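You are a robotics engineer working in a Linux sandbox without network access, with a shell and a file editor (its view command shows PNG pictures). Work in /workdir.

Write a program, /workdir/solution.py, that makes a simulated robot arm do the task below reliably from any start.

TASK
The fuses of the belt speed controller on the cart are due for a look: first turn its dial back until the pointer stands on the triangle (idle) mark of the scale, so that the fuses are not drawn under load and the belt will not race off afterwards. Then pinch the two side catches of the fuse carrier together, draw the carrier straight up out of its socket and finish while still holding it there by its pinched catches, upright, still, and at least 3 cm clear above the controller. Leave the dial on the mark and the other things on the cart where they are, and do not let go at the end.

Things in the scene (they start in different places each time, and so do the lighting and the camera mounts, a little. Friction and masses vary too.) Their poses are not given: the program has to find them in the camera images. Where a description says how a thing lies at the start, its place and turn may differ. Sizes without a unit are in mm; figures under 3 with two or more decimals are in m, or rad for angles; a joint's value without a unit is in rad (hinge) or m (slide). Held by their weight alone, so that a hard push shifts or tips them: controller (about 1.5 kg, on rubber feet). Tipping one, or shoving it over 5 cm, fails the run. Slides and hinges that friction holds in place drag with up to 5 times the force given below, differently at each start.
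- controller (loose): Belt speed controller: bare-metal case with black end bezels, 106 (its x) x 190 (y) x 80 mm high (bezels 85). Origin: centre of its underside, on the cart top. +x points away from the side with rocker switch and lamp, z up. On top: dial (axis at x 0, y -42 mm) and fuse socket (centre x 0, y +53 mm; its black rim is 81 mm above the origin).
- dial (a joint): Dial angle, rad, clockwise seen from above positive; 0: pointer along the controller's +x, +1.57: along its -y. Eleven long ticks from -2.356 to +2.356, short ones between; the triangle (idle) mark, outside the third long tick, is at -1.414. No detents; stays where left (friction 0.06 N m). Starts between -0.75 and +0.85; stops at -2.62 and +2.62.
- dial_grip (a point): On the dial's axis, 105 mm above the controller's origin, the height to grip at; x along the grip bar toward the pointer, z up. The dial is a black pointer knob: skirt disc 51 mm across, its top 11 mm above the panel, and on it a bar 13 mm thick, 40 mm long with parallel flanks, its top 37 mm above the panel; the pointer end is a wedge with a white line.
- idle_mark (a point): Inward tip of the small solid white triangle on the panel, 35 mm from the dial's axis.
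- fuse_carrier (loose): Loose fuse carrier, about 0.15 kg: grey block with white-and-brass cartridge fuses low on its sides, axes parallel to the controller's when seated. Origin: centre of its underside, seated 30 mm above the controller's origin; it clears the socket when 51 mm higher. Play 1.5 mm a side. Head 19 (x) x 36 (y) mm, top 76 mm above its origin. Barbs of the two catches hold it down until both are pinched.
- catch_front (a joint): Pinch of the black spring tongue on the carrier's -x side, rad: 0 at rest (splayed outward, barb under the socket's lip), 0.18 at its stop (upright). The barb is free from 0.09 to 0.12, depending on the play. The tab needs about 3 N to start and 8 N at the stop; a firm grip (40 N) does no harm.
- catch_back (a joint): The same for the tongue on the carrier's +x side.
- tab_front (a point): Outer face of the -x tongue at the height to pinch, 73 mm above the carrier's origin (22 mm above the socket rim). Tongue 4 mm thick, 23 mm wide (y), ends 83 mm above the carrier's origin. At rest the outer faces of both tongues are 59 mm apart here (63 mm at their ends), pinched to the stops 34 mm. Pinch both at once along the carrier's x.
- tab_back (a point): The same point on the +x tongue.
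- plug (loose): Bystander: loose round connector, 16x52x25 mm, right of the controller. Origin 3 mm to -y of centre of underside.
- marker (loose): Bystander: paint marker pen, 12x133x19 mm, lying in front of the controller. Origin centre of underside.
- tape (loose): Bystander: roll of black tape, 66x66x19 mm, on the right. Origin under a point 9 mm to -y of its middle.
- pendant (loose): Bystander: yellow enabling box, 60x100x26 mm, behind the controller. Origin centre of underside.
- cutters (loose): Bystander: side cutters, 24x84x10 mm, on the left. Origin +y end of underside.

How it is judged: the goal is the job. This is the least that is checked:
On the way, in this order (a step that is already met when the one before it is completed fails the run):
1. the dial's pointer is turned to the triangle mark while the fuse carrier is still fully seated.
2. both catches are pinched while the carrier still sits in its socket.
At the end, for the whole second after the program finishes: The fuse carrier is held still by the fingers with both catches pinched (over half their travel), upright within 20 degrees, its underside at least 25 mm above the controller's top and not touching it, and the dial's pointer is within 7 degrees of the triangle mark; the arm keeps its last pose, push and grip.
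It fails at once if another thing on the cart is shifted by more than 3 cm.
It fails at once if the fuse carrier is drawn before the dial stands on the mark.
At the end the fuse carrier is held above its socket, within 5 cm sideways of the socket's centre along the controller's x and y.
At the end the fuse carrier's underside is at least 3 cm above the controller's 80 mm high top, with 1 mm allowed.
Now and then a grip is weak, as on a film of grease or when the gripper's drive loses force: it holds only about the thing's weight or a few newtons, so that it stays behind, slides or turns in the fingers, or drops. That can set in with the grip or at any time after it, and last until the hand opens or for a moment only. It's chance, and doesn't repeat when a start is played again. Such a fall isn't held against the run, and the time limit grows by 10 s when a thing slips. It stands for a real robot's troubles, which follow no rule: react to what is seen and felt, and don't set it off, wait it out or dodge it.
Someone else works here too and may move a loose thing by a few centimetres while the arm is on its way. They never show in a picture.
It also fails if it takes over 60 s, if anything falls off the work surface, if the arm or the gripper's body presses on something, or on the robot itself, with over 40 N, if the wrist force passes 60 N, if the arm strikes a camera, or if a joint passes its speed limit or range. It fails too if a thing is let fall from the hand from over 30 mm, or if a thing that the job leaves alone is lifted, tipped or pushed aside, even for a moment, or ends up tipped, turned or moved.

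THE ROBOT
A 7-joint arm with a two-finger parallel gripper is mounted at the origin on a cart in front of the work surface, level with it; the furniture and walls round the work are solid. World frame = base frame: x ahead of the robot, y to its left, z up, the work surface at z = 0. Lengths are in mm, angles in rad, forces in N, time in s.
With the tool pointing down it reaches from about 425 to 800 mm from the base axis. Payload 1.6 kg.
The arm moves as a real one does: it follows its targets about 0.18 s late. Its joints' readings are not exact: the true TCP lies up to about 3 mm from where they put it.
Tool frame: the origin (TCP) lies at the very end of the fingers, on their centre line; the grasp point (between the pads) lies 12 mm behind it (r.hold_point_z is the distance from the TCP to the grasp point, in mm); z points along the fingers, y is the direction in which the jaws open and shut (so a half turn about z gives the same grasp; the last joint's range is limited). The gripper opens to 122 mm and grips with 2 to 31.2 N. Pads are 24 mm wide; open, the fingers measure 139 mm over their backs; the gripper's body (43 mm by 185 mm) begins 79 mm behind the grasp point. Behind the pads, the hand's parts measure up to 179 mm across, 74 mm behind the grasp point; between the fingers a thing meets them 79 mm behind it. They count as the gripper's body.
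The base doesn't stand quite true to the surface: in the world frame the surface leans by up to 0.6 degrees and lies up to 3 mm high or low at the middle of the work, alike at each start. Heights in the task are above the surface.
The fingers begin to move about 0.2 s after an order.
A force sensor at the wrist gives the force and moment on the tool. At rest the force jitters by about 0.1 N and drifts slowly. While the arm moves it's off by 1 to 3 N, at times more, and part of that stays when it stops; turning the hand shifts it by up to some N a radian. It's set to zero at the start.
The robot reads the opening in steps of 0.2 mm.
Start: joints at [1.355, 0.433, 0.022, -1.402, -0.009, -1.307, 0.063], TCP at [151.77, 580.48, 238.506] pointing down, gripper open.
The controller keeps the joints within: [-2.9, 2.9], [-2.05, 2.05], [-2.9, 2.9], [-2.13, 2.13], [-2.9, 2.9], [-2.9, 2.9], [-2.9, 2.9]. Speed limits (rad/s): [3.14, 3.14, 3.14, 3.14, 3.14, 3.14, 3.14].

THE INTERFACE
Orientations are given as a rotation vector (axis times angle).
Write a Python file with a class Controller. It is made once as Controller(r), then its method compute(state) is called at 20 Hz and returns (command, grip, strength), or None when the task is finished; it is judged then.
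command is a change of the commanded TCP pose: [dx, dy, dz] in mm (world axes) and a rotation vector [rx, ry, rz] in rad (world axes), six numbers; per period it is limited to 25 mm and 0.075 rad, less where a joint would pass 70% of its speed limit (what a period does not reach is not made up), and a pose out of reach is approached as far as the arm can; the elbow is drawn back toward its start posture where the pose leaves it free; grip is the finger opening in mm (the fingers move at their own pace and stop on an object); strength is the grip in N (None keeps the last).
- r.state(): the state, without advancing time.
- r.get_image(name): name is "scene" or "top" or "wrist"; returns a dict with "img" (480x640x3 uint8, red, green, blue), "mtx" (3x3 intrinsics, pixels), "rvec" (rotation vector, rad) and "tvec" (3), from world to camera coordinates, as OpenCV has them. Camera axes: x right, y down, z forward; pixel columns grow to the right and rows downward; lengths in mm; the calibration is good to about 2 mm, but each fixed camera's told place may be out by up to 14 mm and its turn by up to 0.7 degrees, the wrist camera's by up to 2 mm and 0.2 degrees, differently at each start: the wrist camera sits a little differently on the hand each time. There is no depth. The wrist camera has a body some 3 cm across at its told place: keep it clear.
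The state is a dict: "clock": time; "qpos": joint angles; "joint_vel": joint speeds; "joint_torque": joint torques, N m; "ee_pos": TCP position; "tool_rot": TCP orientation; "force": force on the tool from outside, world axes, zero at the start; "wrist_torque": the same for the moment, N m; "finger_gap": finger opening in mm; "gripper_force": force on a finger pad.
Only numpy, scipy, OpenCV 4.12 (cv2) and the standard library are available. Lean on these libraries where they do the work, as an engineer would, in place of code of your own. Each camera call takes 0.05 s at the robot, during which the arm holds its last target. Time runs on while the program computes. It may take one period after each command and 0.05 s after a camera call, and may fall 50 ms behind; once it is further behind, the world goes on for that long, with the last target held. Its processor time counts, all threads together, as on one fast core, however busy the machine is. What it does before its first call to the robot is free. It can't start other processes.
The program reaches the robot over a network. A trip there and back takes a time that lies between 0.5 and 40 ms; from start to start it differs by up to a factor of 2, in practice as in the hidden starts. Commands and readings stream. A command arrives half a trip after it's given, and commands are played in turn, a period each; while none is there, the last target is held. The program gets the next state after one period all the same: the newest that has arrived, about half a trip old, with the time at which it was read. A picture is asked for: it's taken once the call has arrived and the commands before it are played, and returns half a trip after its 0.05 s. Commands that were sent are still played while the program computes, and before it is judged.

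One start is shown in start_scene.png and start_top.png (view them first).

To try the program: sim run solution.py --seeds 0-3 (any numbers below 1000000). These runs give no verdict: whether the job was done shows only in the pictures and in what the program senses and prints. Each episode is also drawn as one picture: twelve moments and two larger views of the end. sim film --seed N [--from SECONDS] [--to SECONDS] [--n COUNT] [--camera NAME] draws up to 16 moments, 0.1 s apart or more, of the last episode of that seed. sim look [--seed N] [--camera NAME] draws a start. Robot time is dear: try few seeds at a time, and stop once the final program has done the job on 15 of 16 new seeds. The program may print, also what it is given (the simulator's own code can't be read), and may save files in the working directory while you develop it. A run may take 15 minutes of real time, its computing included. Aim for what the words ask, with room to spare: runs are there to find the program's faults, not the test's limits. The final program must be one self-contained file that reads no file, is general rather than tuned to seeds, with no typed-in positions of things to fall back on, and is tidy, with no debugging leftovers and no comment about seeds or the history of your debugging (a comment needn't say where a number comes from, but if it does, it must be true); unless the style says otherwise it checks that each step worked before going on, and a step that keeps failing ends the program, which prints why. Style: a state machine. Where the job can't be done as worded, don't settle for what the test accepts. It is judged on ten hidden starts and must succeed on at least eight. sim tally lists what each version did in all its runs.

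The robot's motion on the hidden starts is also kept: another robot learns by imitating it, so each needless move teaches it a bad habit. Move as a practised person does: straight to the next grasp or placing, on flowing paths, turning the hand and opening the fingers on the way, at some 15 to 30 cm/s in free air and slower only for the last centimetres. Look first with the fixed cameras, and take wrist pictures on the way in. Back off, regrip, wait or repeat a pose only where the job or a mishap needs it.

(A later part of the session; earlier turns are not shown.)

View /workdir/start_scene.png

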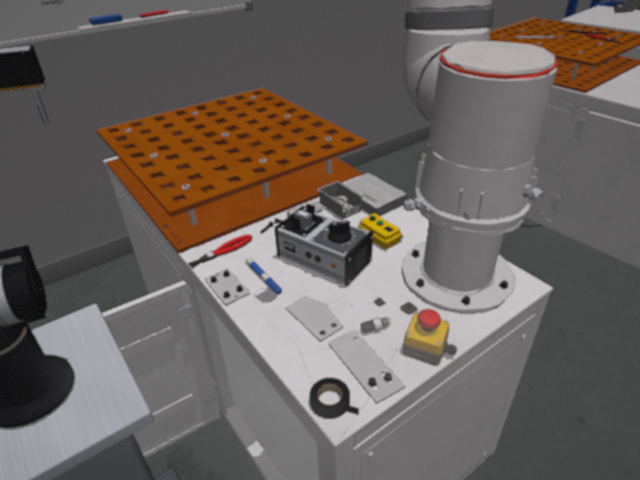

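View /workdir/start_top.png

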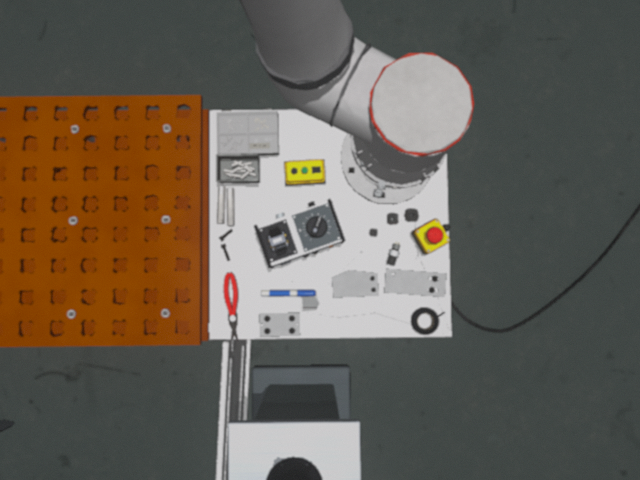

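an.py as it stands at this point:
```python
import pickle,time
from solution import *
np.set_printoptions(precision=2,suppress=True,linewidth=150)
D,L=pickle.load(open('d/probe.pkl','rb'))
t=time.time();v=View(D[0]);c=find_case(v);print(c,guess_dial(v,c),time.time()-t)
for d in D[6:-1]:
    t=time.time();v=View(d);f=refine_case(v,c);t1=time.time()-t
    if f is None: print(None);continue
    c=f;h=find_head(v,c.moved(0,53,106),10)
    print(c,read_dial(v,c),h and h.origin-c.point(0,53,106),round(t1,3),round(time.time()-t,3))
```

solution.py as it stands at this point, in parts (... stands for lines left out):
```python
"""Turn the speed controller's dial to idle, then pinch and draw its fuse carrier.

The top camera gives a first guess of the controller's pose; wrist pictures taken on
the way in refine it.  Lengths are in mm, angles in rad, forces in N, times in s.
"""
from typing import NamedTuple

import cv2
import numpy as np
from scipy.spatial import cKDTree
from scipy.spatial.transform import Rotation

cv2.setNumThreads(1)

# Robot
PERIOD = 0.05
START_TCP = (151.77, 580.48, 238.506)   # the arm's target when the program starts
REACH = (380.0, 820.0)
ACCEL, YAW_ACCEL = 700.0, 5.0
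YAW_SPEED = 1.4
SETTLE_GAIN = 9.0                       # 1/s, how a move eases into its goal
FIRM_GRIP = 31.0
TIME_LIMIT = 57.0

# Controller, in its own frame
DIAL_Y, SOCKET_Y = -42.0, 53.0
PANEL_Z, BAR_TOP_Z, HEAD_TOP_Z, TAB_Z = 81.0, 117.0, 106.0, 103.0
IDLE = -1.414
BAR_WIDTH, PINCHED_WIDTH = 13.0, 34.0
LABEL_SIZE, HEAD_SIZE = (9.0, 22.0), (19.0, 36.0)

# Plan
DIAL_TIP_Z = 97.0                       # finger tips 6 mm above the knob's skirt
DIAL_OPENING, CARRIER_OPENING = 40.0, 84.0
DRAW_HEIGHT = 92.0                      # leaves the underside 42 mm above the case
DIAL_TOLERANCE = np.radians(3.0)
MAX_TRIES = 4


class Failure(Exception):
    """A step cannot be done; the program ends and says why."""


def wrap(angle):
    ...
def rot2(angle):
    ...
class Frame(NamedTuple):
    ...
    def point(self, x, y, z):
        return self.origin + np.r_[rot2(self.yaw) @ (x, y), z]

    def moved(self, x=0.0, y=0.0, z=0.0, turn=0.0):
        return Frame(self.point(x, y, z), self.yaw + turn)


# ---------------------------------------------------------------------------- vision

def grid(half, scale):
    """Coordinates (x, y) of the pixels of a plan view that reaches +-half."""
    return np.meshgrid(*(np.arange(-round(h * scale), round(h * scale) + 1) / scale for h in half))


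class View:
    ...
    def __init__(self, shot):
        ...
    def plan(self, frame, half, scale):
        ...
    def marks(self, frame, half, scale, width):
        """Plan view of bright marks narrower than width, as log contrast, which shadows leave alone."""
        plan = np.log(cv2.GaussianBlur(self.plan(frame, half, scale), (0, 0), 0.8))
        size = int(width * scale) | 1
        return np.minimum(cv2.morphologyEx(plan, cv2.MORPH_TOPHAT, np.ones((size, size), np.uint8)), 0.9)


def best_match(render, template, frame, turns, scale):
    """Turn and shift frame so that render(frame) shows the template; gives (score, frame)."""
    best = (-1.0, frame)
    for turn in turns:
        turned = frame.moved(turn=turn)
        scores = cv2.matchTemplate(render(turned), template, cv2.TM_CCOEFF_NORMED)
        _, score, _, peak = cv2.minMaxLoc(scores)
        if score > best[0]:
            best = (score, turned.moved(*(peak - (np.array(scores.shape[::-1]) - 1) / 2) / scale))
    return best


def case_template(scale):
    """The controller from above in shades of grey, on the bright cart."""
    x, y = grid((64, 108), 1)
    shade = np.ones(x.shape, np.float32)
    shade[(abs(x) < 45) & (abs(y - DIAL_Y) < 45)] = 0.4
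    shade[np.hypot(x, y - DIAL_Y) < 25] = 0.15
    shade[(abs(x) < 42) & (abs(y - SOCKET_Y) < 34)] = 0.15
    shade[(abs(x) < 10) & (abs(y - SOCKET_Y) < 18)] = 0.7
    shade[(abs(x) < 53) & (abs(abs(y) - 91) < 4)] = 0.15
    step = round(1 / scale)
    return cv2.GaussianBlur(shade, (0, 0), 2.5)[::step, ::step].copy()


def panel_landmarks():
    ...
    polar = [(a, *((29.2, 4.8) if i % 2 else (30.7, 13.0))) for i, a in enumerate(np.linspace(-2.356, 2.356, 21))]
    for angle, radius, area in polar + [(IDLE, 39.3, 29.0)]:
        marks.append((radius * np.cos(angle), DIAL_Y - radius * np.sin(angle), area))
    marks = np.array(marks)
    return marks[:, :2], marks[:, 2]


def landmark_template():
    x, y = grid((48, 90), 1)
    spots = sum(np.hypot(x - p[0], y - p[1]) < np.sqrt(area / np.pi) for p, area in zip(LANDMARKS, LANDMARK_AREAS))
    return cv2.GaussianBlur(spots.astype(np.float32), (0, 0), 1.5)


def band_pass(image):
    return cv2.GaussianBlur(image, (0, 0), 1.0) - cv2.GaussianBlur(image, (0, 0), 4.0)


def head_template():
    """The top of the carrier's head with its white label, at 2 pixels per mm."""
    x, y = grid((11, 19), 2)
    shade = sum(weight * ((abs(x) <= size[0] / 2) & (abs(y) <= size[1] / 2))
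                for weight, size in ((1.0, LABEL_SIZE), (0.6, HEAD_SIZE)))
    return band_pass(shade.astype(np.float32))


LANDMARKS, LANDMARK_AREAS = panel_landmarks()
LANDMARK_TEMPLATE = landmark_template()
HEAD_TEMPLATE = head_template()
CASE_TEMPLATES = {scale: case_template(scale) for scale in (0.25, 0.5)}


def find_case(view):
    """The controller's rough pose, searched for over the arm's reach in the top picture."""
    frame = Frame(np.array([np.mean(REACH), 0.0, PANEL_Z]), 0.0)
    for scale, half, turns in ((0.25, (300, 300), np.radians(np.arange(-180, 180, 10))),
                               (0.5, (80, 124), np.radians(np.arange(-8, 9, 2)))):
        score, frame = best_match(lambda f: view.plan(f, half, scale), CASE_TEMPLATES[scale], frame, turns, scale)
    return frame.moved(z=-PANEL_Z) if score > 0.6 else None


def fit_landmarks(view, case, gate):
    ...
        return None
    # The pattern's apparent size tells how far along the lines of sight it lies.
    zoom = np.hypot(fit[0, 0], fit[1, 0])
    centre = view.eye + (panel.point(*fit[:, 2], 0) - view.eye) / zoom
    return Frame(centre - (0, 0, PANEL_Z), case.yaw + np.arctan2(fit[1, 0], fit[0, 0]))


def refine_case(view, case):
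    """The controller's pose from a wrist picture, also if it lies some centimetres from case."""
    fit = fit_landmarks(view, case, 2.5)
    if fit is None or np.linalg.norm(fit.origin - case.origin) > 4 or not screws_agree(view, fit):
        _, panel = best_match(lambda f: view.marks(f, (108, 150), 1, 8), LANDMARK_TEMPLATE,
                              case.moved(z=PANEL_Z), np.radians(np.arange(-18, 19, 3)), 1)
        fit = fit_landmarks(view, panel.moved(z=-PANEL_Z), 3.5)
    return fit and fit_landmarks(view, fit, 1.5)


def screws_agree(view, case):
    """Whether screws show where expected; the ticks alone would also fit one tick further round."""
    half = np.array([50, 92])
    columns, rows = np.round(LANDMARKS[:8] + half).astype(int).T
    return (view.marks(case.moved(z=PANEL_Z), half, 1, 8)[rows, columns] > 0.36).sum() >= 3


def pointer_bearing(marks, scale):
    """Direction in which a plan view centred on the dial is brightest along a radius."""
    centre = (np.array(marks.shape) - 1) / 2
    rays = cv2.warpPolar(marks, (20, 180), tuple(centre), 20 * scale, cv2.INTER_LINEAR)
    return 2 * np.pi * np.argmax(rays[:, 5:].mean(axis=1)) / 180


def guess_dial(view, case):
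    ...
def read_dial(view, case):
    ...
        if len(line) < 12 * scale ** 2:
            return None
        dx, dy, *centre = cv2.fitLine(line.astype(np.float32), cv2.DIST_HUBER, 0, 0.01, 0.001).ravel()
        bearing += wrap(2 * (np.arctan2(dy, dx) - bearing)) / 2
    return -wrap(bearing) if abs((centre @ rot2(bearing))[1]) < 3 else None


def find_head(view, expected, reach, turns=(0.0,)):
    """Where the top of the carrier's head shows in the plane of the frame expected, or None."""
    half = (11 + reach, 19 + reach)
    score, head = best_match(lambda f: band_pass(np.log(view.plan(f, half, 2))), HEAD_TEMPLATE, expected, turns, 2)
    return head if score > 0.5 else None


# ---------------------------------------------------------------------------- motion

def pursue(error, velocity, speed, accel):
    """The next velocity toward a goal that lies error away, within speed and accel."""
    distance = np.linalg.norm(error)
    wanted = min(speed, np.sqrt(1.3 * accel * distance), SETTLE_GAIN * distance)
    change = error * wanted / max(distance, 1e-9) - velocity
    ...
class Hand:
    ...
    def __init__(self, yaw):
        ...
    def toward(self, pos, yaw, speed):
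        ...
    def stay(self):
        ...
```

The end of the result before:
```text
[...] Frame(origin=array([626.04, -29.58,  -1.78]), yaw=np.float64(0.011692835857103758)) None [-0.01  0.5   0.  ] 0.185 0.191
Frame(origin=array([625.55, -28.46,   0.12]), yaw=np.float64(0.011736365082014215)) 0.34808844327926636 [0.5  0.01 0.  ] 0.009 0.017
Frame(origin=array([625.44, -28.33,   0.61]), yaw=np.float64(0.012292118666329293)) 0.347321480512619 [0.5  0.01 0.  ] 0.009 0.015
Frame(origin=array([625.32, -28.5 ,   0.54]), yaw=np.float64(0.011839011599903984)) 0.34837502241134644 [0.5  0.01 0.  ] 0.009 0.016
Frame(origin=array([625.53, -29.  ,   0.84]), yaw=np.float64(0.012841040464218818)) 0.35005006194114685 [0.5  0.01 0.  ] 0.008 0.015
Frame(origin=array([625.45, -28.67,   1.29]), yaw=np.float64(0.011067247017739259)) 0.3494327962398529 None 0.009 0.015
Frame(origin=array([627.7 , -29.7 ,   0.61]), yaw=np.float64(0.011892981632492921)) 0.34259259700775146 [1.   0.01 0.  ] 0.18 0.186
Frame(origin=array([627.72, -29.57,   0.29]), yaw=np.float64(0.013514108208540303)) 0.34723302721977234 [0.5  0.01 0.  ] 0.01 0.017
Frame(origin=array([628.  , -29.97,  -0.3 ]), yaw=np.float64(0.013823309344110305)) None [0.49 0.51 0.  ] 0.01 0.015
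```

```bash
cd /workdir; python3 - <<'E'
s=open('solution.py').read()
a=s.index('def landmark_template');b=s.index('def band_pass')
s=s[:a]+'''def soften(marks):
    return cv2.GaussianBlur(marks.astype(np.float32), (0, 0), 1.6)[::2, ::2].copy()


def landmark_template(turn):
    """The panel's marks, turned, at 2 mm per pixel."""
    x, y = grid((66, 96), 1)
    return soften(sum(np.hypot(x - p[0], y - p[1]) < np.sqrt(area / np.pi)
                      for p, area in zip(LANDMARKS @ rot2(turn).T, LANDMARK_AREAS)))


'''+s[b:]
s=s.replace("LANDMARK_TEMPLATE = landmark_template()","LANDMARK_TEMPLATES = {turn: landmark_template(turn) for turn in np.radians(np.arange(-21, 22, 3))}")
a=s.index('def best_match');b=s.index('def case_template')
s=s[:a]+'''def match(plan, template, frame, scale):
    """Shift frame to where its plan view shows the template; gives (score, frame)."""
    scores = cv2.matchTemplate(plan, template, cv2.TM_CCOEFF_NORMED)
    _, score, _, peak = cv2.minMaxLoc(scores)
    return score, frame.moved(*(peak - (np.array(scores.shape[::-1]) - 1) / 2) / scale)


def best(matches):
    return max(matches, key=lambda found: found[0])


'''+s[b:]
s=s.replace('''        score, frame = best_match(lambda f: view.plan(f, half, scale), CASE_TEMPLATES[scale], frame, turns, scale)
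''','''        frames = [frame.moved(turn=turn) for turn in turns]
        score, frame = best(match(view.plan(f, half, scale), CASE_TEMPLATES[scale], f, scale) for f in frames)
''')
a=s.index('def refine_case');b=s.index('def pointer_bearing')
s=s[:a]+'''def refine_case(view, case):
    """The controller's pose from a wrist picture, also if it lies some centimetres from case."""
    panel = case.moved(z=PANEL_Z)
    marks = soften(view.marks(panel, (130, 160), 1, 8))
    _, panel, turn = best((*match(marks, template, panel, 0.5), turn) for turn, template in LANDMARK_TEMPLATES.items())
    fit = fit_landmarks(view, panel.moved(z=-PANEL_Z, turn=turn), 3.5)
    return fit and fit_landmarks(view, fit, 1.5)


'''+s[b:]
a=s.index('def find_head');b=s.index('# ---------------------------------------------------------------------------- motion')
s=s[:a]+'''def match_head(view, expected, reach):
    """Match the top of the carrier's head in the plane of the frame expected; gives (score, frame)."""
    plan = view.plan(expected, (11 + reach, 19 + reach), 2)
    return match(band_pass(np.log(plan)), HEAD_TEMPLATE, expected, 2)


def carrier_rise(view, case):
    """How far above its seat the carrier stands in the socket, or None if it is not seen there."""
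    seat = case.moved(0, SOCKET_Y, HEAD_TOP_Z)
    score, head = best(match_head(view, seat.moved(z=rise), 6) for rise in range(0, 60, 6))
    if score < HEAD_SCORE:
        return None
    sight = head.origin - view.eye
    along = (seat.origin - view.eye)[:2] @ sight[:2] / (sight[:2] @ sight[:2])
    return view.eye[2] + along * sight[2] - seat.origin[2]


'''+s[b:]
s=s.replace("MAX_TRIES = 4\n","HEAD_SCORE = 0.45\nMAX_TRIES = 5\n")
s+='''

# ---------------------------------------------------------------------------- the job

class Controller:
    """A state machine: each state is a generator of commands that returns the next state."""

    def __init__(self, r):
        self.robot = r
        self.state = None
        self.hand = None
        self.case = None            # the controller's frame
        self.dial = 0.0             # the dial's angle
        self.flip = 0.0             # which of the two equal grasps the wrist uses
        self.rise = 0.0             # the carrier's height above its seat
        self.head_in_hand = None    # where the carrier's head showed when it was pinched
        self.rest_force = np.zeros(3)
        self.visits = Counter()
        self.commands = self.run()

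    def compute(self, state):
        self.state = state
        return next(self.commands, None)

    def run(self):
        self.hand = Hand(self.tool.yaw)
        step = self.survey
        try:
            while step:
                self.visits[step] += 1
                if self.visits[step] > MAX_TRIES:
                    raise Failure("it keeps failing")
                if self.state["clock"] > TIME_LIMIT:
                    raise Failure("time has run out")
                step = yield from step()
            print("Done: the dial is on idle and the fuse carrier is held above its socket.")
        except Failure as reason:
            print(f"Stopped in {step.__name__}: {reason}.")

    # Readings

    @property
    def tool(self):
        axes = Rotation.from_rotvec(self.state["tool_rot"]).as_matrix()
        return Frame(np.asarray(self.state["ee_pos"]), np.arctan2(axes[1, 0], axes[0, 0]))

    @property
    def gap(self):
        return self.state["finger_gap"]

    @property
    def load(self):
        return self.state["force"] - self.rest_force

    def tare(self):
        self.rest_force = np.array(self.state["force"])

    def look(self, camera="wrist"):
        return View(self.robot.get_image(camera))

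    def observe(self):
        """Update the controller's pose and the dial's angle; gives the picture, or None if either is not seen."""
        view = self.look()
        case = refine_case(view, self.case)
        if case is None:
            return None
        self.case = case
        dial = read_dial(view, case)
        if dial is None:
            return None
        self.dial = dial
        return view

    # Poses

    def dial_pose(self, angle):
        return self.case.moved(0, DIAL_Y, DIAL_TIP_Z, self.flip - angle)

    def carrier_pose(self, rise):
        return self.case.moved(0, SOCKET_Y, TAB_Z - self.robot.hold_point_z + rise, self.flip + np.pi / 2)

    # Moves

    def wait(self, seconds):
        for _ in range(round(seconds / PERIOD)):
            yield self.hand.stay()

    def move(self, goal, speed=CRUISE, within=1.5, stop=lambda: False):
        """Go until the hand is within reach of goal; gives False if stop() or a timeout ends the move."""
        deadline = self.state["clock"] + 2.5 + separation(self.tool, goal) / min(speed, 60)
        while separation(self.tool, goal) > within:
            if stop() or self.state["clock"] > deadline:
                return False
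            yield self.hand.toward(goal.origin, goal.yaw, speed)
        return True

    def comply(self):
        """A goal position that yields to sideways force, so that the hand centres on what it grips."""
        side = self.load[:2]
        size = np.linalg.norm(side)
        give = side / max(size, 1e-9) * np.clip(size - 2.0, 0, 10) * COMPLIANCE
        return self.hand.pos + np.r_[give, 0]

    def grip(self, goal, width):
        """Close the fingers while arriving at goal; gives whether they stop firmly at width."""
        self.hand.opening = 0.0
        start, steady = self.state["clock"], 0
        while steady < 2 and self.state["clock"] < start + 1.6:
            touching = self.state["gripper_force"] > 1.0
            pos = np.r_[self.comply()[:2], goal.origin[2]] if touching else goal.origin
            yield self.hand.toward(pos, goal.yaw, 60)
            steady = steady + 1 if self.holds(width) and self.state["gripper_force"] > 0.6 * FIRM_GRIP else 0
        return steady >= 2

    def holds(self, width):
        return abs(self.gap - width) < 3.0

    def open_fingers(self, opening, enough):
        self.hand.opening = opening
        deadline = self.state["clock"] + 2.0
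        while self.gap < enough:
            if self.state["clock"] > deadline:
                raise Failure("the fingers do not open")
            yield self.hand.stay()

    # States

    def survey(self):
        """Find the controller and its dial with the top camera."""
        view = self.look("top")
        self.case = find_case(view)
        if self.case is None:
            yield from self.wait(0.2)
            return self.survey
        self.dial = guess_dial(view, self.case)
        # Of the two equal grasps take the one that keeps the last joint nearer its middle.
        middle = self.case.yaw + 0.4 - np.arctan2(self.case.origin[1], self.case.origin[0])
        self.flip = -np.pi * round(middle / np.pi)
        return self.reach_dial

    def reach_dial(self):
        """Swoop down on the dial, with one wrist picture on the way and one just above it."""
        self.hand.opening = DIAL_OPENING
        pictures, confirmed, next_picture = 0, False, 0.0
        deadline = self.state["clock"] + 10
        while self.state["clock"] < deadline:
            goal = self.dial_pose(self.dial)
            offset = self.tool.origin - goal.origin
            due = np.hypot(*offset[:2]) < (25 if pictures else 100) and offset[2] < (70 if pictures else np.inf)
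            if due and not confirmed and self.state["clock"] > next_picture:
                seen = self.observe()
                if not seen and pictures >= 3:
                    return self.back_off
                before, goal = goal, self.dial_pose(self.dial)
                confirmed = bool(seen) and separation(before, goal) < 8 and np.hypot(*offset[:2]) < 25
                pictures, next_picture = pictures + 1, self.state["clock"] + 0.3
            if not confirmed:
                self.tare()
            elif np.linalg.norm(self.load) > BUMP:
                return self.back_off
            elif separation(self.tool, goal) < 8:
                return self.grip_dial
            miss = np.hypot(*(self.hand.pos - goal.origin)[:2]) + 30 * abs(goal.yaw - self.hand.yaw)
            height = min(0.7 * miss + 30 * (min(miss / 8, 1) if confirmed else 1), START_TCP[2] - DIAL_TIP_Z)
            yield self.hand.toward(goal.point(0, 0, height * (miss > 1 or not confirmed)), goal.yaw,
                                   min(CRUISE, 50 + 3 * np.linalg.norm(self.hand.pos - goal.origin)))
        raise Failure("the hand does not get to the dial")

    def back_off(self):
        """Rise to where the whole controller is in view and find it again."""
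        yield from self.open_fingers(max(self.hand.opening, DIAL_OPENING), DIAL_OPENING - 8)
        yield from self.move(Frame(np.r_[self.hand.pos[:2], START_TCP[2]], self.hand.yaw), within=5)
        if not self.observe():
            return self.survey
        return self.reach_dial if abs(self.dial - IDLE) > DIAL_TOLERANCE else self.reach_carrier

    def grip_dial(self):
        self.tare()
        gripped = yield from self.grip(self.dial_pose(self.dial), BAR_WIDTH)
        return self.turn_dial if gripped else self.release_dial

    def turn_dial(self):
        """Turn the dial to the mark, yielding sideways so as to turn about its true axis."""
        yaw = self.hand.yaw + self.dial - IDLE
        deadline = self.state["clock"] + 4
        while abs(wrap(self.tool.yaw - yaw)) > 0.015 and self.state["clock"] < deadline:
            if not self.holds(BAR_WIDTH) or np.linalg.norm(self.load) > 2 * BUMP:
                return self.release_dial
            yield self.hand.toward(self.comply(), yaw, 30)
        if self.observe() and DIAL_TOLERANCE < abs(self.dial - IDLE) < 0.15:
            return self.turn_dial
        return self.release_dial

    def release_dial(self):
        """Let go and check where the pointer stands."""
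        yield from self.open_fingers(CARRIER_OPENING, 24)
        view = self.observe()
        if not view:
            return self.back_off
        if abs(self.dial - IDLE) > DIAL_TOLERANCE:
            self.hand.opening = DIAL_OPENING
            yield from self.move(self.dial_pose(self.dial), within=4)
            return self.grip_dial
        return self.reach_carrier

    def reach_carrier(self):
        """Slide the open fingers along the controller until they flank the catches."""
        self.hand.opening = CARRIER_OPENING
        self.tare()
        arrived = yield from self.move(self.carrier_pose(self.rise), 200, 12, lambda: np.linalg.norm(self.load) > BUMP)
        return self.pinch if arrived else self.back_off

    def pinch(self):
        self.tare()
        gripped = yield from self.grip(self.carrier_pose(self.rise), PINCHED_WIDTH)
        view = self.look()
        return self.draw

    def draw(self):
        goal = Frame(np.r_[self.hand.pos[:2], self.carrier_pose(DRAW_HEIGHT).origin[2]], self.hand.yaw)
        yield from self.move(goal, 120)
        self.look()
        yield from self.wait(0.4)
        self.look()
        return None
'''
s=s.replace("from typing","from collections import Counter\nfrom typing")
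s=s.replace("YAW_SPEED = 1.4\n","CRUISE, YAW_SPEED = 290.0, 1.4\nCOMPLIANCE = 0.12\nBUMP = 10.0\n")
s=s.replace('''# ---------------------------------------------------------------------------- vision''','''def separation(a, b):
    """Distance between two poses, a turn counting as the way it moves a point 30 mm out."""
    return np.linalg.norm(a.origin - b.origin) + 30 * abs(wrap(a.yaw - b.yaw))


# ---------------------------------------------------------------------------- vision''')
open('solution.py','w').write(s)
E
cat > devtail.py <<'E'

import pickle, time, os
_C=Controller
class _R:
    def __init__(s,r,c): s.r=r; s.c=c; s.hold_point_z=r.hold_point_z
    def state(s): return s.r.state()
    def get_image(s,n):
        d=s.r.get_image(n); s.c.D.append(dict(d,name=n,st=s.c.state,case=s.c.case and tuple(s.c.case),step=s.c.cur())); return d
class Controller(_C):
    def __init__(s,r):
        s.D=[];s.L=[];s.last=None
        super().__init__(_R(r,s))
    def cur(s):
        g=s.commands
        return getattr(s,'_n',None)
    def observe(s):
        t=time.process_time();v=super().observe()
        print('  obs %.2f'%s.state['clock'],bool(v),s.case.origin.round(1),round(s.case.yaw,3),'dial',round(s.dial,3),'tcp',s.state['ee_pos'].round(0),'cpu %.3f'%(time.process_time()-t))
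        return v
    def compute(s,st):
        c=super().compute(st)
        g=s.commands.gi_yieldfrom
        s._n=g.__name__ if g else 'end'
        if s._n!=s.last: print('%.2f'%st['clock'],s._n,'gap',round(st['finger_gap'],1),'F',st['force'].round(1)); s.last=s._n
        s.L.append((st,s.hand.pos.copy(),s.hand.yaw,s._n))
        if c is None: pickle.dump((s.D,s.L),open('d/r%d.pkl'%(time.time()*10%1e8),'wb'))
        return c
E
cat > dev.sh <<'E'
cat solution.py devtail.py $2 > dev.py; sim run dev.py --seeds $1
E
cat > log.py <<'E'
import pickle,glob,sys,numpy as np
from scipy.spatial.transform import Rotation as Ro
np.set_printoptions(precision=1,suppress=True,linewidth=170,floatmode='fixed')
f=sys.argv[1] if sys.argv[1].endswith('pkl') else sorted(glob.glob('d/r*.pkl'))[int(sys.argv[1])]
D,L=pickle.load(open(f,'rb'))
for st,p,y,n in L:
    if not float(sys.argv[2])<=st['clock']<=float(sys.argv[3]): continue
    m=Ro.from_rotvec(st['tool_rot']).as_matrix()
    print('%.2f'%st['clock'],n[:11],st['ee_pos'],p,'%.3f %.3f'%(np.arctan2(m[1,0],m[0,0]),y),'g%.1f %.1f'%(st['finger_gap'],st['gripper_force']),st['force'],'%.2f'%st['wrist_torque'][2])
E
cat > an.py <<'E'
import pickle,time
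from solution import *
np.set_printoptions(precision=2,suppress=True,linewidth=150)
D,L=pickle.load(open('d/probe.pkl','rb'))
t=time.time();v=View(D[0]);c=find_case(v);print(c,guess_dial(v,c),time.time()-t)
for d in D[6:-1]:
    t=time.time();v=View(d);f=refine_case(v,c);t1=time.time()-t
    if f is None: print(None);continue
    print(f,read_dial(v,f),carrier_rise(v,f),round(t1,3),round(time.time()-t,3))
E
OMP_NUM_THREADS=1 python3 an.py && sh dev.sh 0 && python3 log.py -1 2.4 20
```

```text
Frame(origin=array([636., -30.,   0.]), yaw=np.float64(0.0)) 0.3839724354387535 0.18195414543151855
Frame(origin=array([626.04, -29.57,  -1.75]), yaw=np.float64(0.011626876519550754)) None -1.2246317084972134 0.107 0.148
Frame(origin=array([625.55, -28.46,   0.16]), yaw=np.float64(0.011696498107794495)) 0.34808844327926636 -0.9213023858264933 0.104 0.146
Frame(origin=array([625.45, -28.33,   0.65]), yaw=np.float64(0.01227580931439036)) 0.347064346075058 -0.6960914525333237 0.103 0.145
Frame(origin=array([625.32, -28.5 ,   0.52]), yaw=np.float64(0.011834660854405392)) 0.34837502241134644 -0.6992271951070848 0.103 0.146
Frame(origin=array([625.52, -29.  ,   0.82]), yaw=np.float64(0.012869723959152079)) 0.3501843512058258 -0.44434714123653407 0.102 0.143
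Frame(origin=array([625.44, -28.67,   1.28]), yaw=np.float64(0.011104358200308261)) 0.3494327962398529 None 0.101 0.142
Frame(origin=array([627.71, -29.7 ,   0.61]), yaw=np.float64(0.0118710675403786)) 0.34259259700775146 -2.519215337111973 0.101 0.143
Frame(origin=array([627.74, -29.54,   0.31]), yaw=np.float64(0.013125112202609071)) 0.34834060072898865 -0.8959033461376293 0.102 0.144
Frame(origin=array([628.  , -29.97,  -0.3 ]), yaw=np.float64(0.01391406821812776)) None -1.7975247944464456 0.103 0.143
seed 0: ran (12.34 s, 0.19 s of it while the program computed)
  peaks (forces smoothed over 0.04 s; joint_speed as a share of its limit): {'wrist_N': 10.14, 'joint_speed': 0.4}
  printed:
    0.00 reach_dial gap 122.0 F [0. 0. 0.]
      obs 3.03 True [ 6.252e+02 -2.790e+01  4.000e-01] 0.011 dial 0.346 tcp [583.  -3. 221.] cpu 0.182
      obs 3.57 True [625.4 -28.4   0.9] 0.013 dial 0.353 tcp [625. -57. 163.] cpu 0.216
    4.22 grip_dial gap 40.1 F [ 0.9 -0.7  1.7]
    4.72 turn_dial gap 12.9 F [ 0.4 -1.8  5.9]
      obs 7.32 True [ 6.281e+02 -2.970e+01  5.000e-01] 0.012 dial -1.4 tcp [627. -71.  97.] cpu 0.135
    7.32 release_dial gap 12.9 F [4.  0.  3.3]
      obs 7.75 True [ 6.284e+02 -2.960e+01  5.000e-01] 0.012 dial -1.408 tcp [621. -71.  98.] cpu 0.146
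    7.75 reach_carrier gap 29.4 F [-1.4  0.1  2.8]
    8.53 pinch gap 84.0 F [-0.   2.1  1.2]
    9.13 draw gap 32.5 F [-0.1  0.2  6.6]
    Done: the dial is on idle and the fuse carrier is held above its socket.
    10.95 end gap 32.5 F [ 0.   0.2 -0.2]
seed 0 drawn, picture: /workdir/pics/film_4_0.png
1 run
2.43 reach_dial [479.6 133.2 236.4] [526.3  75.8 238.5] -0.387 -0.384 g40.1 0.0 [ 0.7 -0.3  1.1] -0.01
2.48 reach_dial [488.3 121.8 236.4] [535.0  64.1 238.5] -0.387 -0.384 g40.1 0.0 [ 0.1 -0.7  1.2] -0.00
2.53 reach_dial [496.9 110.4 236.4] [543.6  52.5 238.5] -0.387 -0.384 g40.1 0.0 [-1.1 -0.6  1.9] 0.01
2.58 reach_dial [505.6  98.9 236.4] [552.2  40.9 238.2] -0.387 -0.384 g40.1 0.0 [ 0.4 -0.4  1.7] -0.03
2.63 reach_dial [514.2  87.4 236.4] [560.9  29.3 236.9] -0.387 -0.384 g40.1 0.0 [ 0.5 -0.7  1.6] -0.02
2.68 reach_dial [522.9  75.9 236.4] [569.4  17.8 234.5] -0.387 -0.384 g40.1 0.0 [ 0.3 -0.5  1.0] 0.02
2.73 reach_dial [531.6  64.5 236.3] [577.7   6.5 230.8] -0.387 -0.384 g40.1 0.0 [ 1.0 -0.0  0.7] 0.00
2.78 reach_dial [540.4  53.0 235.9] [585.9  -4.4 225.9] -0.387 -0.384 g40.1 0.0 [ 1.4 -0.4  0.7] -0.01
2.83 reach_dial [549.1  41.5 234.8] [593.7 -15.0 219.6] -0.387 -0.384 g40.1 0.0 [0.7 0.1 1.8] -0.00
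2.88 reach_dial [557.7  30.1 232.9] [600.7 -24.4 212.5] -0.387 -0.384 g40.1 0.0 [ 0.7 -1.2  2.1] -0.02
2.93 reach_dial [566.1  18.9 230.0] [606.9 -32.8 204.8] -0.387 -0.384 g40.1 0.0 [ 0.8 -0.0  2.1] -0.00
2.98 reach_dial [574.4   7.8 226.0] [612.3 -40.1 196.7] -0.388 -0.384 g40.1 0.0 [ 0.5 -1.2  2.3] -0.01
3.03 reach_dial [582.6  -3.0 220.9] [616.2 -46.7 188.0] -0.388 -0.371 g40.1 0.0 [ 1.0 -1.0  3.0] -0.01
3.22 reach_dial [601.8 -40.2 200.1] [618.9 -52.2 179.0] -0.401 -0.355 g40.1 0.0 [-0.0 -2.9  1.3] 0.00
3.27 reach_dial [604.9 -42.2 198.3] [620.4 -56.3 170.2] -0.397 -0.346 g40.1 0.0 [ 0.3 -2.0  2.6] -0.01
3.32 reach_dial [608.9 -40.4 195.3] [621.8 -59.7 162.0] -0.393 -0.341 g40.1 0.0 [ 0.8 -0.3  2.4] -0.03
3.37 reach_dial [612.6 -40.7 190.0] [622.9 -62.6 154.5] -0.375 -0.338 g40.1 0.0 [ 0.5 -0.5  1.8] -0.01
3.42 reach_dial [615.9 -41.5 183.6] [623.8 -64.9 147.7] -0.360 -0.337 g40.1 0.0 [-0.2 -0.7  1.9] 0.01
3.47 reach_dial [619.6 -44.6 177.3] [624.5 -66.7 141.7] -0.350 -0.336 g40.1 0.0 [0.5 0.3 1.9] 0.01
3.52 reach_dial [623.4 -50.9 170.5] [625.0 -68.1 136.6] -0.345 -0.336 g40.1 0.0 [ 1.0 -0.1  1.4] 0.01
3.57 reach_dial [624.9 -56.7 163.1] [625.4 -69.0 129.8] -0.345 -0.337 g40.1 0.0 [ 0.8 -1.1  1.9] -0.01
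3.77 reach_dial [624.4 -70.5 141.3] [625.5 -69.4 122.5] -0.347 -0.339 g40.1 0.0 [ 0.5 -1.1  1.6] -0.01
3.82 reach_dial [625.3 -69.1 139.3] [625.7 -69.7 116.3] -0.344 -0.339 g40.1 0.0 [ 1.1 -0.4  1.9] -0.01
3.87 reach_dial [626.0 -68.3 136.8] [625.7 -69.9 111.1] -0.341 -0.339 g40.1 0.0 [ 0.7 -0.5  2.1] -0.00
3.92 reach_dial [626.4 -67.4 132.4] [625.8 -70.1 106.6] -0.339 -0.340 g40.1 0.0 [ 0.8 -0.4  1.7] 0.01
3.97 reach_dial [626.3 -66.7 126.9] [625.9 -70.2 102.8] -0.337 -0.340 g40.1 0.0 [ 0.4 -0.5  1.5] 0.01
4.02 reach_dial [626.2 -66.1 121.2] [625.9 -70.3 100.6] -0.336 -0.340 g40.1 0.0 [0.3 0.2 1.9] 0.01
4.07 reach_dial [626.1 -65.8 115.9] [625.9 -70.4  99.4] -0.335 -0.340 g40.1 0.0 [ 0.5 -0.6  2.2] -0.02
4.12 reach_dial [626.1 -65.7 111.2] [625.9 -70.4  98.7] -0.335 -0.340 g40.1 0.0 [ 0.9 -1.0  1.6] 0.00
4.17 reach_dial [626.1 -66.2 107.1] [625.9 -70.4  98.3] -0.336 -0.340 g40.1 0.0 [ 0.4 -0.7  1.4] -0.01
4.22 grip_dial [625.9 -67.4 104.1] [625.9 -70.4  98.1] -0.338 -0.340 g40.1 0.0 [ 0.9 -0.7  1.7] 0.01
4.27 grip_dial [625.9 -68.5 102.1] [625.9 -70.4  98.0] -0.340 -0.340 g40.1 0.0 [ 0.8 -0.8  1.6] -0.01
4.32 grip_dial [625.9 -69.6 100.7] [625.9 -70.4  97.9] -0.341 -0.340 g40.1 0.0 [ 0.6 -0.4  1.3] 0.00
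4.37 grip_dial [625.8 -70.6  99.8] [625.9 -70.4  97.9] -0.343 -0.340 g40.1 0.0 [ 0.2 -0.5  1.2] -0.01
4.42 grip_dial [625.8 -71.5  99.1] [625.9 -70.4  97.9] -0.344 -0.340 g40.1 0.0 [ 0.2 -0.3  1.5] -0.00
4.47 grip_dial [625.8 -72.3  98.4] [625.9 -70.4  97.9] -0.346 -0.340 g38.6 0.0 [ 0.6 -0.3  1.4] -0.01
4.52 grip_dial [625.6 -73.1  97.8] [625.9 -70.4  97.9] -0.347 -0.340 g32.1 0.0 [ 0.5 -0.5  1.6] 0.00
4.57 grip_dial [625.4 -73.7  97.2] [625.9 -70.4  97.9] -0.348 -0.340 g23.4 0.0 [ 0.7 -0.5  1.7] -0.01
4.62 grip_dial [626.8 -70.1  97.0] [625.9 -70.2  97.9] -0.344 -0.340 g14.1 3.4 [1.1 5.4 5.0] -0.00
4.67 grip_dial [627.0 -69.4  97.0] [625.9 -70.2  97.9] -0.340 -0.340 g12.9 31.0 [ 0.2 -2.7  3.1] -0.01
4.72 turn_dial [627.1 -69.4  97.0] [625.9 -70.2  97.9] -0.340 -0.327 g12.9 31.0 [ 0.4 -1.8  5.9] -0.00
4.77 turn_dial [627.0 -69.6  97.0] [625.9 -70.1  97.9] -0.340 -0.302 g12.9 31.0 [0.8 3.3 7.9] -0.00
4.82 turn_dial [627.0 -69.6  97.0] [625.9 -70.1  97.9] -0.340 -0.265 g12.9 31.0 [0.7 0.9 8.1] 0.00
4.87 turn_dial [627.1 -69.5  97.0] [625.9 -70.1  97.9] -0.339 -0.215 g12.9 31.0 [ 0.2 -1.9  8.7] -0.09
4.92 turn_dial [627.0 -69.5  96.9] [625.9 -70.1  97.9] -0.335 -0.152 g12.9 31.0 [ 0.5 -1.1  9.2] -0.15
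4.97 turn_dial [627.0 -69.6  96.9] [625.9 -70.1  97.9] -0.320 -0.082 g12.9 31.0 [0.6 1.5 9.6] -0.18
5.02 turn_dial [627.0 -69.6  96.9] [625.9 -70.1  97.9] -0.287 -0.012 g12.9 31.0 [ 0.6 -0.3  8.8] -0.18
5.07 turn_dial [627.0 -69.6  96.9] [625.9 -70.1  97.9] -0.244 0.058 g12.9 31.0 [ 0.5 -1.9  8.4] -0.17
5.12 turn_dial [627.0 -69.7  96.9] [625.9 -70.1  97.9] -0.195 0.128 g12.9 31.0 [-0.1 -0.4  8.9] -0.18
5.17 turn_dial [626.9 -69.8  96.9] [625.9 -70.1  97.9] -0.139 0.198 g12.9 31.0 [-0.0 -0.8  8.9] -0.16
5.22 turn_dial [626.9 -69.8  96.9] [625.9 -70.1  97.9] -0.077 0.268 g12.9 31.0 [ 1.0 -0.7  9.4] -0.17
5.27 turn_dial [626.9 -69.9  96.9] [625.9 -70.1  97.9] -0.012 0.338 g12.9 31.0 [ 0.9 -0.8  9.2] -0.18
5.32 turn_dial [626.9 -70.0  96.9] [625.9 -70.1  97.9] 0.055 0.408 g12.9 31.0 [ 0.8 -0.2  8.3] -0.18
5.37 turn_dial [626.9 -70.1  96.9] [625.9 -70.1  97.9] 0.123 0.478 g12.9 31.0 [ 0.4 -0.1  9.4] -0.17
5.42 turn_dial [626.9 -70.1  96.9] [625.9 -70.1  97.9] 0.191 0.548 g12.9 31.0 [0.2 0.1 8.5] -0.16
5.47 turn_dial [626.9 -70.2  96.9] [625.9 -70.1  97.9] 0.260 0.618 g12.9 31.0 [0.2 0.0 9.2] -0.18
5.52 turn_dial [626.9 -70.3  96.9] [625.9 -70.1  97.9] 0.330 0.688 g12.9 31.0 [ 0.2 -0.6  9.7] -0.17
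5.57 turn_dial [626.9 -70.4  96.8] [625.9 -70.1  97.9] 0.399 0.758 g12.9 31.0 [ 0.3 -0.4  9.4] -0.17
5.62 turn_dial [626.9 -70.4  96.8] [625.9 -70.1  97.9] 0.469 0.828 g12.9 31.0 [0.3 0.3 9.2] -0.17
5.67 turn_dial [626.9 -70.5  96.8] [625.9 -70.1  97.9] 0.539 0.898 g12.9 31.0 [1.5 0.1 9.5] -0.17
5.72 turn_dial [626.9 -70.6  96.8] [625.9 -70.1  97.9] 0.609 0.968 g12.9 31.0 [ 1.2 -0.5  9.3] -0.17
5.77 turn_dial [627.0 -70.7  96.8] [625.9 -70.1  97.9] 0.679 1.038 g12.9 31.0 [ 1.0 -0.1  9.0] -0.16
5.82 turn_dial [627.0 -70.7  96.8] [625.9 -70.1  97.9] 0.748 1.108 g12.9 31.0 [ 0.9 -0.1  9.1] -0.17
5.87 turn_dial [627.0 -70.8  96.8] [625.9 -70.1  97.9] 0.818 1.178 g12.9 31.0 [ 1.1 -0.3  9.1] -0.17
5.92 turn_dial [627.1 -70.8  96.8] [625.9 -70.1  97.9] 0.888 1.241 g12.9 31.0 [ 1.1 -0.3  9.3] -0.17
5.97 turn_dial [627.1 -70.9  96.8] [625.9 -70.1  97.9] 0.958 1.296 g12.9 31.0 [1.3 0.1 9.8] -0.17
6.02 turn_dial [627.1 -70.9  96.8] [625.9 -70.1  97.9] 1.027 1.342 g12.9 31.0 [0.6 0.5 9.1] -0.17
6.07 turn_dial [627.2 -71.0  96.8] [625.9 -70.1  97.9] 1.095 1.380 g12.9 31.0 [0.9 0.8 9.2] -0.17
6.12 turn_dial [627.2 -71.0  96.8] [625.9 -70.1  97.9] 1.158 1.404 g12.9 31.0 [0.7 0.5 8.8] -0.16
6.17 turn_dial [627.3 -71.1  96.8] [625.9 -70.1  97.9] 1.215 1.416 g12.9 31.0 [0.7 0.2 9.2] -0.18
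6.22 turn_dial [627.3 -71.1  96.8] [625.9 -70.1  97.9] 1.265 1.421 g12.9 31.0 [ 0.9 -0.5  9.0] -0.15
6.27 turn_dial [627.3 -71.1  96.8] [625.9 -70.1  97.9] 1.307 1.424 g12.9 31.0 [0.5 0.2 8.6] -0.17
6.32 turn_dial [627.4 -71.1  96.8] [625.9 -70.1  97.9] 1.338 1.425 g12.9 31.0 [0.6 0.3 9.1] -0.15
6.37 turn_dial [627.4 -71.1  96.8] [625.9 -70.1  97.9] 1.362 1.426 g12.9 31.0 [0.9 0.3 8.7] -0.16
6.42 turn_dial [627.4 -71.1  96.8] [625.9 -70.1  97.9] 1.378 1.427 g12.9 31.0 [0.6 0.4 8.5] -0.15
6.47 turn_dial [627.4 -71.1  96.8] [625.9 -70.1  97.9] 1.389 1.427 g12.9 31.0 [0.7 0.4 8.9] -0.15
6.52 turn_dial [627.4 -71.1  96.8] [625.9 -70.1  97.9] 1.397 1.427 g12.9 31.0 [0.7 0.3 8.9] -0.17
6.57 turn_dial [627.4 -71.1  96.8] [625.9 -70.1  97.9] 1.402 1.427 g12.9 31.0 [0.8 0.4 9.0] -0.15
6.62 turn_dial [627.4 -71.1  96.7] [625.9 -70.1  97.9] 1.405 1.427 g12.9 31.0 [0.9 0.9 9.4] -0.16
6.67 turn_dial [627.4 -71.1  96.7] [625.9 -70.1  97.9] 1.407 1.427 g12.9 31.0 [1.1 0.5 9.6] -0.15
6.72 turn_dial [627.4 -71.1  96.7] [625.9 -70.1  97.9] 1.408 1.427 g12.9 31.0 [1.0 0.5 9.9] -0.16
6.77 turn_dial [627.4 -71.1  96.7] [625.9 -70.1  97.9] 1.409 1.427 g12.9 31.0 [1.3 0.6 9.9] -0.16
6.82 turn_dial [627.4 -71.1  96.7] [625.9 -70.1  97.9] 1.410 1.427 g12.9 31.0 [1.9 0.6 9.7] -0.17
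6.87 turn_dial [627.4 -71.1  96.8] [625.9 -70.1  97.9] 1.410 1.427 g12.9 31.0 [2.1 0.5 9.3] -0.16
6.92 turn_dial [627.3 -71.1  96.8] [625.9 -70.1  97.9] 1.410 1.427 g12.9 31.0 [2.3 0.5 8.4] -0.15
6.97 turn_dial [627.3 -71.1  96.8] [625.9 -70.1  97.9] 1.410 1.427 g12.9 31.0 [2.5 0.4 7.8] -0.15
7.02 turn_dial [627.3 -71.1  96.8] [626.0 -70.1  97.9] 1.410 1.427 g12.9 31.0 [2.8 0.4 7.2] -0.15
7.07 turn_dial [627.3 -71.1  96.8] [626.0 -70.1  97.9] 1.410 1.427 g12.9 31.0 [3.1 0.3 6.6] -0.17
7.12 turn_dial [627.3 -71.1  96.8] [626.0 -70.1  97.9] 1.410 1.427 g12.9 31.0 [3.3 0.3 5.9] -0.15
7.17 turn_dial [627.3 -71.1  96.8] [626.0 -70.1  97.9] 1.410 1.427 g12.9 31.0 [3.6 0.3 5.4] -0.16
7.22 turn_dial [627.3 -71.1  96.8] [626.1 -70.0  97.9] 1.410 1.427 g12.9 31.0 [3.7 0.3 4.6] -0.16
7.27 turn_dial [627.3 -71.1  96.9] [626.2 -70.0  97.9] 1.412 1.427 g12.9 31.0 [3.8 0.3 4.0] -0.15
7.32 release_dia [627.1 -71.1  96.9] [626.2 -70.0  97.9] 1.413 1.427 g12.9 31.0 [4.0 0.0 3.3] -0.16
7.45 release_dia [626.8 -71.0  97.2] [626.2 -70.0  97.9] 1.417 1.427 g12.9 31.0 [ 4.7 -0.4  0.9] -0.16
7.50 release_dia [626.7 -71.0  97.2] [626.2 -70.0  97.9] 1.418 1.427 g12.9 31.0 [ 5.0 -0.4  0.2] -0.15
7.55 release_dia [626.5 -71.0  97.3] [626.2 -70.0  97.9] 1.419 1.427 g12.9 31.0 [ 5.2 -0.1 -0.4] -0.16
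7.60 release_dia [626.5 -71.0  97.3] [626.2 -70.0  97.9] 1.419 1.427 g12.9 31.0 [ 5.2 -0.2 -1.1] -0.16
7.65 release_dia [626.1 -71.1  97.4] [626.2 -70.0  97.9] 1.431 1.427 g14.2 2.1 [ 4.3 -0.5 -1.9] 0.01
7.70 release_dia [623.8 -70.7  97.1] [626.2 -70.0  97.9] 1.428 1.427 g20.9 0.5 [0.6 0.4 0.9] 0.02
7.75 reach_carri [620.6 -70.8  97.6] [626.2 -68.3  97.8] 1.432 1.440 g29.4 0.0 [-1.4  0.1  2.8] -0.01
7.88 reach_carri [623.7 -70.8  97.7] [626.2 -64.8  97.5] 1.425 1.465 g55.1 0.0 [0.2 0.0 2.1] 0.01
7.93 reach_carri [624.3 -70.5  97.9] [626.3 -59.5  97.2] 1.425 1.502 g64.8 0.0 [0.3 0.4 1.7] -0.00
7.98 reach_carri [624.6 -70.1  97.9] [626.4 -52.6  96.8] 1.430 1.538 g74.7 0.0 [-0.1 -0.1  1.6] -0.02
8.03 reach_carri [624.8 -69.6  97.8] [626.6 -43.8  96.2] 1.439 1.562 g80.8 0.0 [-0.0 -0.1  1.5] 0.01
8.08 reach_carri [625.1 -69.1  97.9] [626.8 -33.8  95.6] 1.453 1.573 g82.8 0.0 [0.2 0.3 1.7] 0.00
8.13 reach_carri [625.4 -68.5  97.9] [626.9 -23.9  94.9] 1.472 1.578 g83.6 0.0 [-0.0 -0.7  1.3] -0.01
8.18 reach_carri [625.2 -65.3  98.2] [627.1 -13.9  94.3] 1.493 1.580 g83.8 0.0 [-0.5 -1.0  2.2] -0.01
8.23 reach_carri [626.4 -57.5  97.7] [627.3  -4.7  93.7] 1.514 1.581 g84.0 0.0 [-0.3 -1.1  2.6] 0.03
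8.28 reach_carri [627.6 -46.1  96.6] [627.4   3.3  93.2] 1.534 1.582 g84.0 0.0 [ 0.6 -0.2  1.2] 0.01
8.33 reach_carri [628.1 -33.5  95.7] [627.5  10.0  92.8] 1.554 1.582 g84.0 0.0 [ 0.2 -1.4  2.2] 0.01
8.38 reach_carri [628.6 -20.1  94.9] [627.6  15.5  92.4] 1.569 1.583 g84.0 0.0 [-0.5  0.9  2.3] 0.01
8.43 reach_carri [629.0  -8.3  94.3] [627.7  19.3  92.2] 1.579 1.583 g84.0 0.0 [-0.4 -1.1  1.5] -0.00
8.48 reach_carri [629.0   3.4  94.2] [627.7  21.3  92.1] 1.588 1.583 g84.0 0.0 [-0.1 -0.9  2.3] 0.00
8.53 pinch [629.0  13.8  93.9] [627.7  22.2  92.0] 1.596 1.583 g84.0 0.0 [-0.0  2.1  1.2] 0.02
8.58 pinch [629.5  19.0  93.8] [627.7  22.7  92.0] 1.598 1.583 g84.0 0.0 [0.3 1.3 1.0] 0.01
8.63 pinch [629.1  21.1  93.9] [627.7  23.0  92.0] 1.596 1.583 g84.0 0.0 [ 0.0 -0.1  1.3] -0.00
8.68 pinch [628.3  22.4  93.5] [627.7  23.2  92.0] 1.592 1.583 g84.0 0.0 [-0.1 -0.0  1.4] 0.02
8.73 pinch [627.6  23.2  93.0] [627.7  23.2  92.0] 1.589 1.583 g84.0 0.0 [0.4 0.2 1.8] 0.01
8.78 pinch [627.2  23.3  92.6] [627.7  23.3  92.0] 1.587 1.583 g82.7 0.0 [0.4 0.2 1.6] 0.01
8.83 pinch [627.0  23.1  92.2] [627.7  23.3  92.0] 1.584 1.583 g76.0 0.0 [-0.0  0.2  1.5] 0.01
8.88 pinch [626.7  22.7  91.9] [627.7  23.3  92.0] 1.583 1.583 g67.5 0.0 [0.0 0.2 1.5] 0.00
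8.93 pinch [626.7  22.5  92.0] [627.7  23.3  92.0] 1.581 1.583 g58.1 3.8 [-0.5  0.3  4.3] 0.00
8.98 pinch [626.5  22.5  92.7] [627.7  23.3  92.0] 1.581 1.583 g48.5 5.2 [-0.4  0.1  6.6] -0.00
9.03 pinch [626.8  22.6  93.1] [627.7  23.3  92.0] 1.581 1.583 g38.8 6.6 [-0.1  0.1  7.9] 0.01
9.08 pinch [626.7  22.6  93.3] [627.7  23.3  92.0] 1.580 1.583 g32.5 30.9 [-0.4  0.2  7.5] 0.03
9.13 draw [626.7  22.6  93.3] [627.7  23.3  93.7] 1.580 1.583 g32.5 31.0 [-0.1  0.2  6.6] 0.01
9.27 draw [626.7  22.6  93.3] [627.7  23.3  97.2] 1.580 1.583 g32.5 31.0 [0.1 0.3 6.6] 0.01
9.32 draw [626.7  22.6  93.3] [627.7  23.3 102.5] 1.580 1.583 g32.5 31.0 [-0.0  0.3  6.1] 0.02
9.37 draw [626.7  22.6  93.3] [627.7  23.3 108.5] 1.580 1.583 g32.5 31.0 [0.1 0.2 5.1] 0.01
9.42 draw [626.7  22.6  93.4] [627.7  23.3 114.5] 1.580 1.583 g32.5 31.0 [-0.0  0.0  3.2] 0.01
9.47 draw [626.4  22.6  93.5] [627.7  23.3 120.5] 1.579 1.583 g32.5 31.0 [ 1.1 -0.4 -0.3] 0.01
9.52 draw [625.5  22.5  94.2] [627.7  23.3 126.5] 1.579 1.583 g32.5 31.0 [ 0.7 -0.1 -2.0] 0.00
9.57 draw [625.7  22.5  97.2] [627.7  23.3 132.5] 1.579 1.583 g32.5 31.0 [ 1.7  0.0 -1.6] 0.01
9.62 draw [625.8  22.4 102.3] [627.7  23.3 138.5] 1.579 1.583 g32.5 31.0 [ 2.1  0.0 -0.8] 0.03
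9.67 draw [625.9  22.2 108.9] [627.7  23.3 144.5] 1.578 1.583 g32.5 31.0 [ 0.8 -0.5 -0.0] 0.02
9.72 draw [625.9  22.0 115.9] [627.7  23.3 150.5] 1.578 1.583 g32.5 31.0 [-0.2 -0.1 -0.8] -0.00
9.77 draw [626.0  22.0 122.9] [627.7  23.3 156.5] 1.577 1.583 g32.5 31.0 [-0.4  0.3 -0.1] 0.01
9.82 draw [626.3  22.1 129.9] [627.7  23.3 162.5] 1.578 1.583 g32.5 31.0 [ 0.2  0.2 -0.5] -0.00
9.87 draw [626.7  22.4 136.8] [627.7  23.3 168.5] 1.578 1.583 g32.5 31.0 [-0.3 -0.0 -0.4] 0.00
9.92 draw [627.0  22.7 143.7] [627.7  23.3 174.4] 1.578 1.583 g32.5 31.0 [-0.0  0.4 -0.4] 0.01
9.97 draw [627.2  23.0 150.3] [627.7  23.3 178.7] 1.579 1.583 g32.5 31.0 [-0.9  0.2 -0.8] -0.01
10.02 draw [627.4  23.1 156.7] [627.7  23.3 181.2] 1.579 1.583 g32.5 31.0 [-0.5  0.7 -0.8] 0.00
10.07 draw [627.5  23.2 162.9] [627.7  23.3 182.5] 1.579 1.583 g32.5 31.0 [ 0.2  0.5 -0.5] -0.01
10.12 draw [627.7  23.3 168.7] [627.7  23.3 183.1] 1.579 1.583 g32.5 31.0 [ 0.7  0.1 -0.4] 0.00
10.17 draw [627.9  23.3 173.6] [627.7  23.3 183.5] 1.579 1.583 g32.5 31.0 [-0.2  0.6 -0.0] 0.01
10.22 draw [627.9  23.3 177.2] [627.7  23.3 183.7] 1.579 1.583 g32.5 31.0 [-0.4  0.1  0.1] -0.01
10.27 draw [627.8  23.4 179.6] [627.7  23.3 183.8] 1.580 1.583 g32.5 31.0 [-0.2 -0.1 -0.1] 0.00
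10.32 draw [627.7  23.4 181.1] [627.7  23.3 183.9] 1.580 1.583 g32.5 31.0 [-0.0 -0.2  0.0] 0.02
10.37 draw [627.5  23.4 181.9] [627.7  23.3 183.9] 1.580 1.583 g32.5 31.0 [-0.1 -0.1 -0.1] -0.01
10.42 draw [627.4  23.4 182.5] [627.7  23.3 183.9] 1.580 1.583 g32.5 31.0 [-0.1  0.2  0.0] 0.00
10.47 draw [627.3  23.4 182.8] [627.7  23.3 183.9] 1.580 1.583 g32.5 31.0 [ 0.2  0.4 -0.2] -0.00
10.60 draw [627.4  23.4 183.5] [627.7  23.3 183.9] 1.580 1.583 g32.5 31.0 [ 0.2  0.2 -0.0] 0.01
10.65 draw [627.5  23.4 183.6] [627.7  23.3 183.9] 1.580 1.583 g32.5 31.0 [ 0.1  0.2 -0.1] -0.01
10.70 draw [627.5  23.4 183.7] [627.7  23.3 183.9] 1.580 1.583 g32.5 31.0 [ 0.2  0.2 -0.1] 0.01
10.75 draw [627.5  23.3 183.8] [627.7  23.3 183.9] 1.580 1.583 g32.5 31.0 [-0.1  0.2 -0.1] -0.00
10.80 draw [627.6  23.3 183.9] [627.7  23.3 183.9] 1.580 1.583 g32.5 31.0 [-0.1  0.1 -0.2] 0.00
10.85 draw [627.6  23.3 184.0] [627.7  23.3 183.9] 1.580 1.583 g32.5 31.0 [-0.1  0.2 -0.2] -0.00
10.90 draw [627.6  23.3 184.1] [627.7  23.3 183.9] 1.580 1.583 g32.5 31.0 [ 0.1  0.3 -0.0] 0.02
10.95 end [627.6  23.3 184.3] [627.7  23.3 183.9] 1.580 1.583 g32.5 31.0 [ 0.0  0.2 -0.2] -0.00
```

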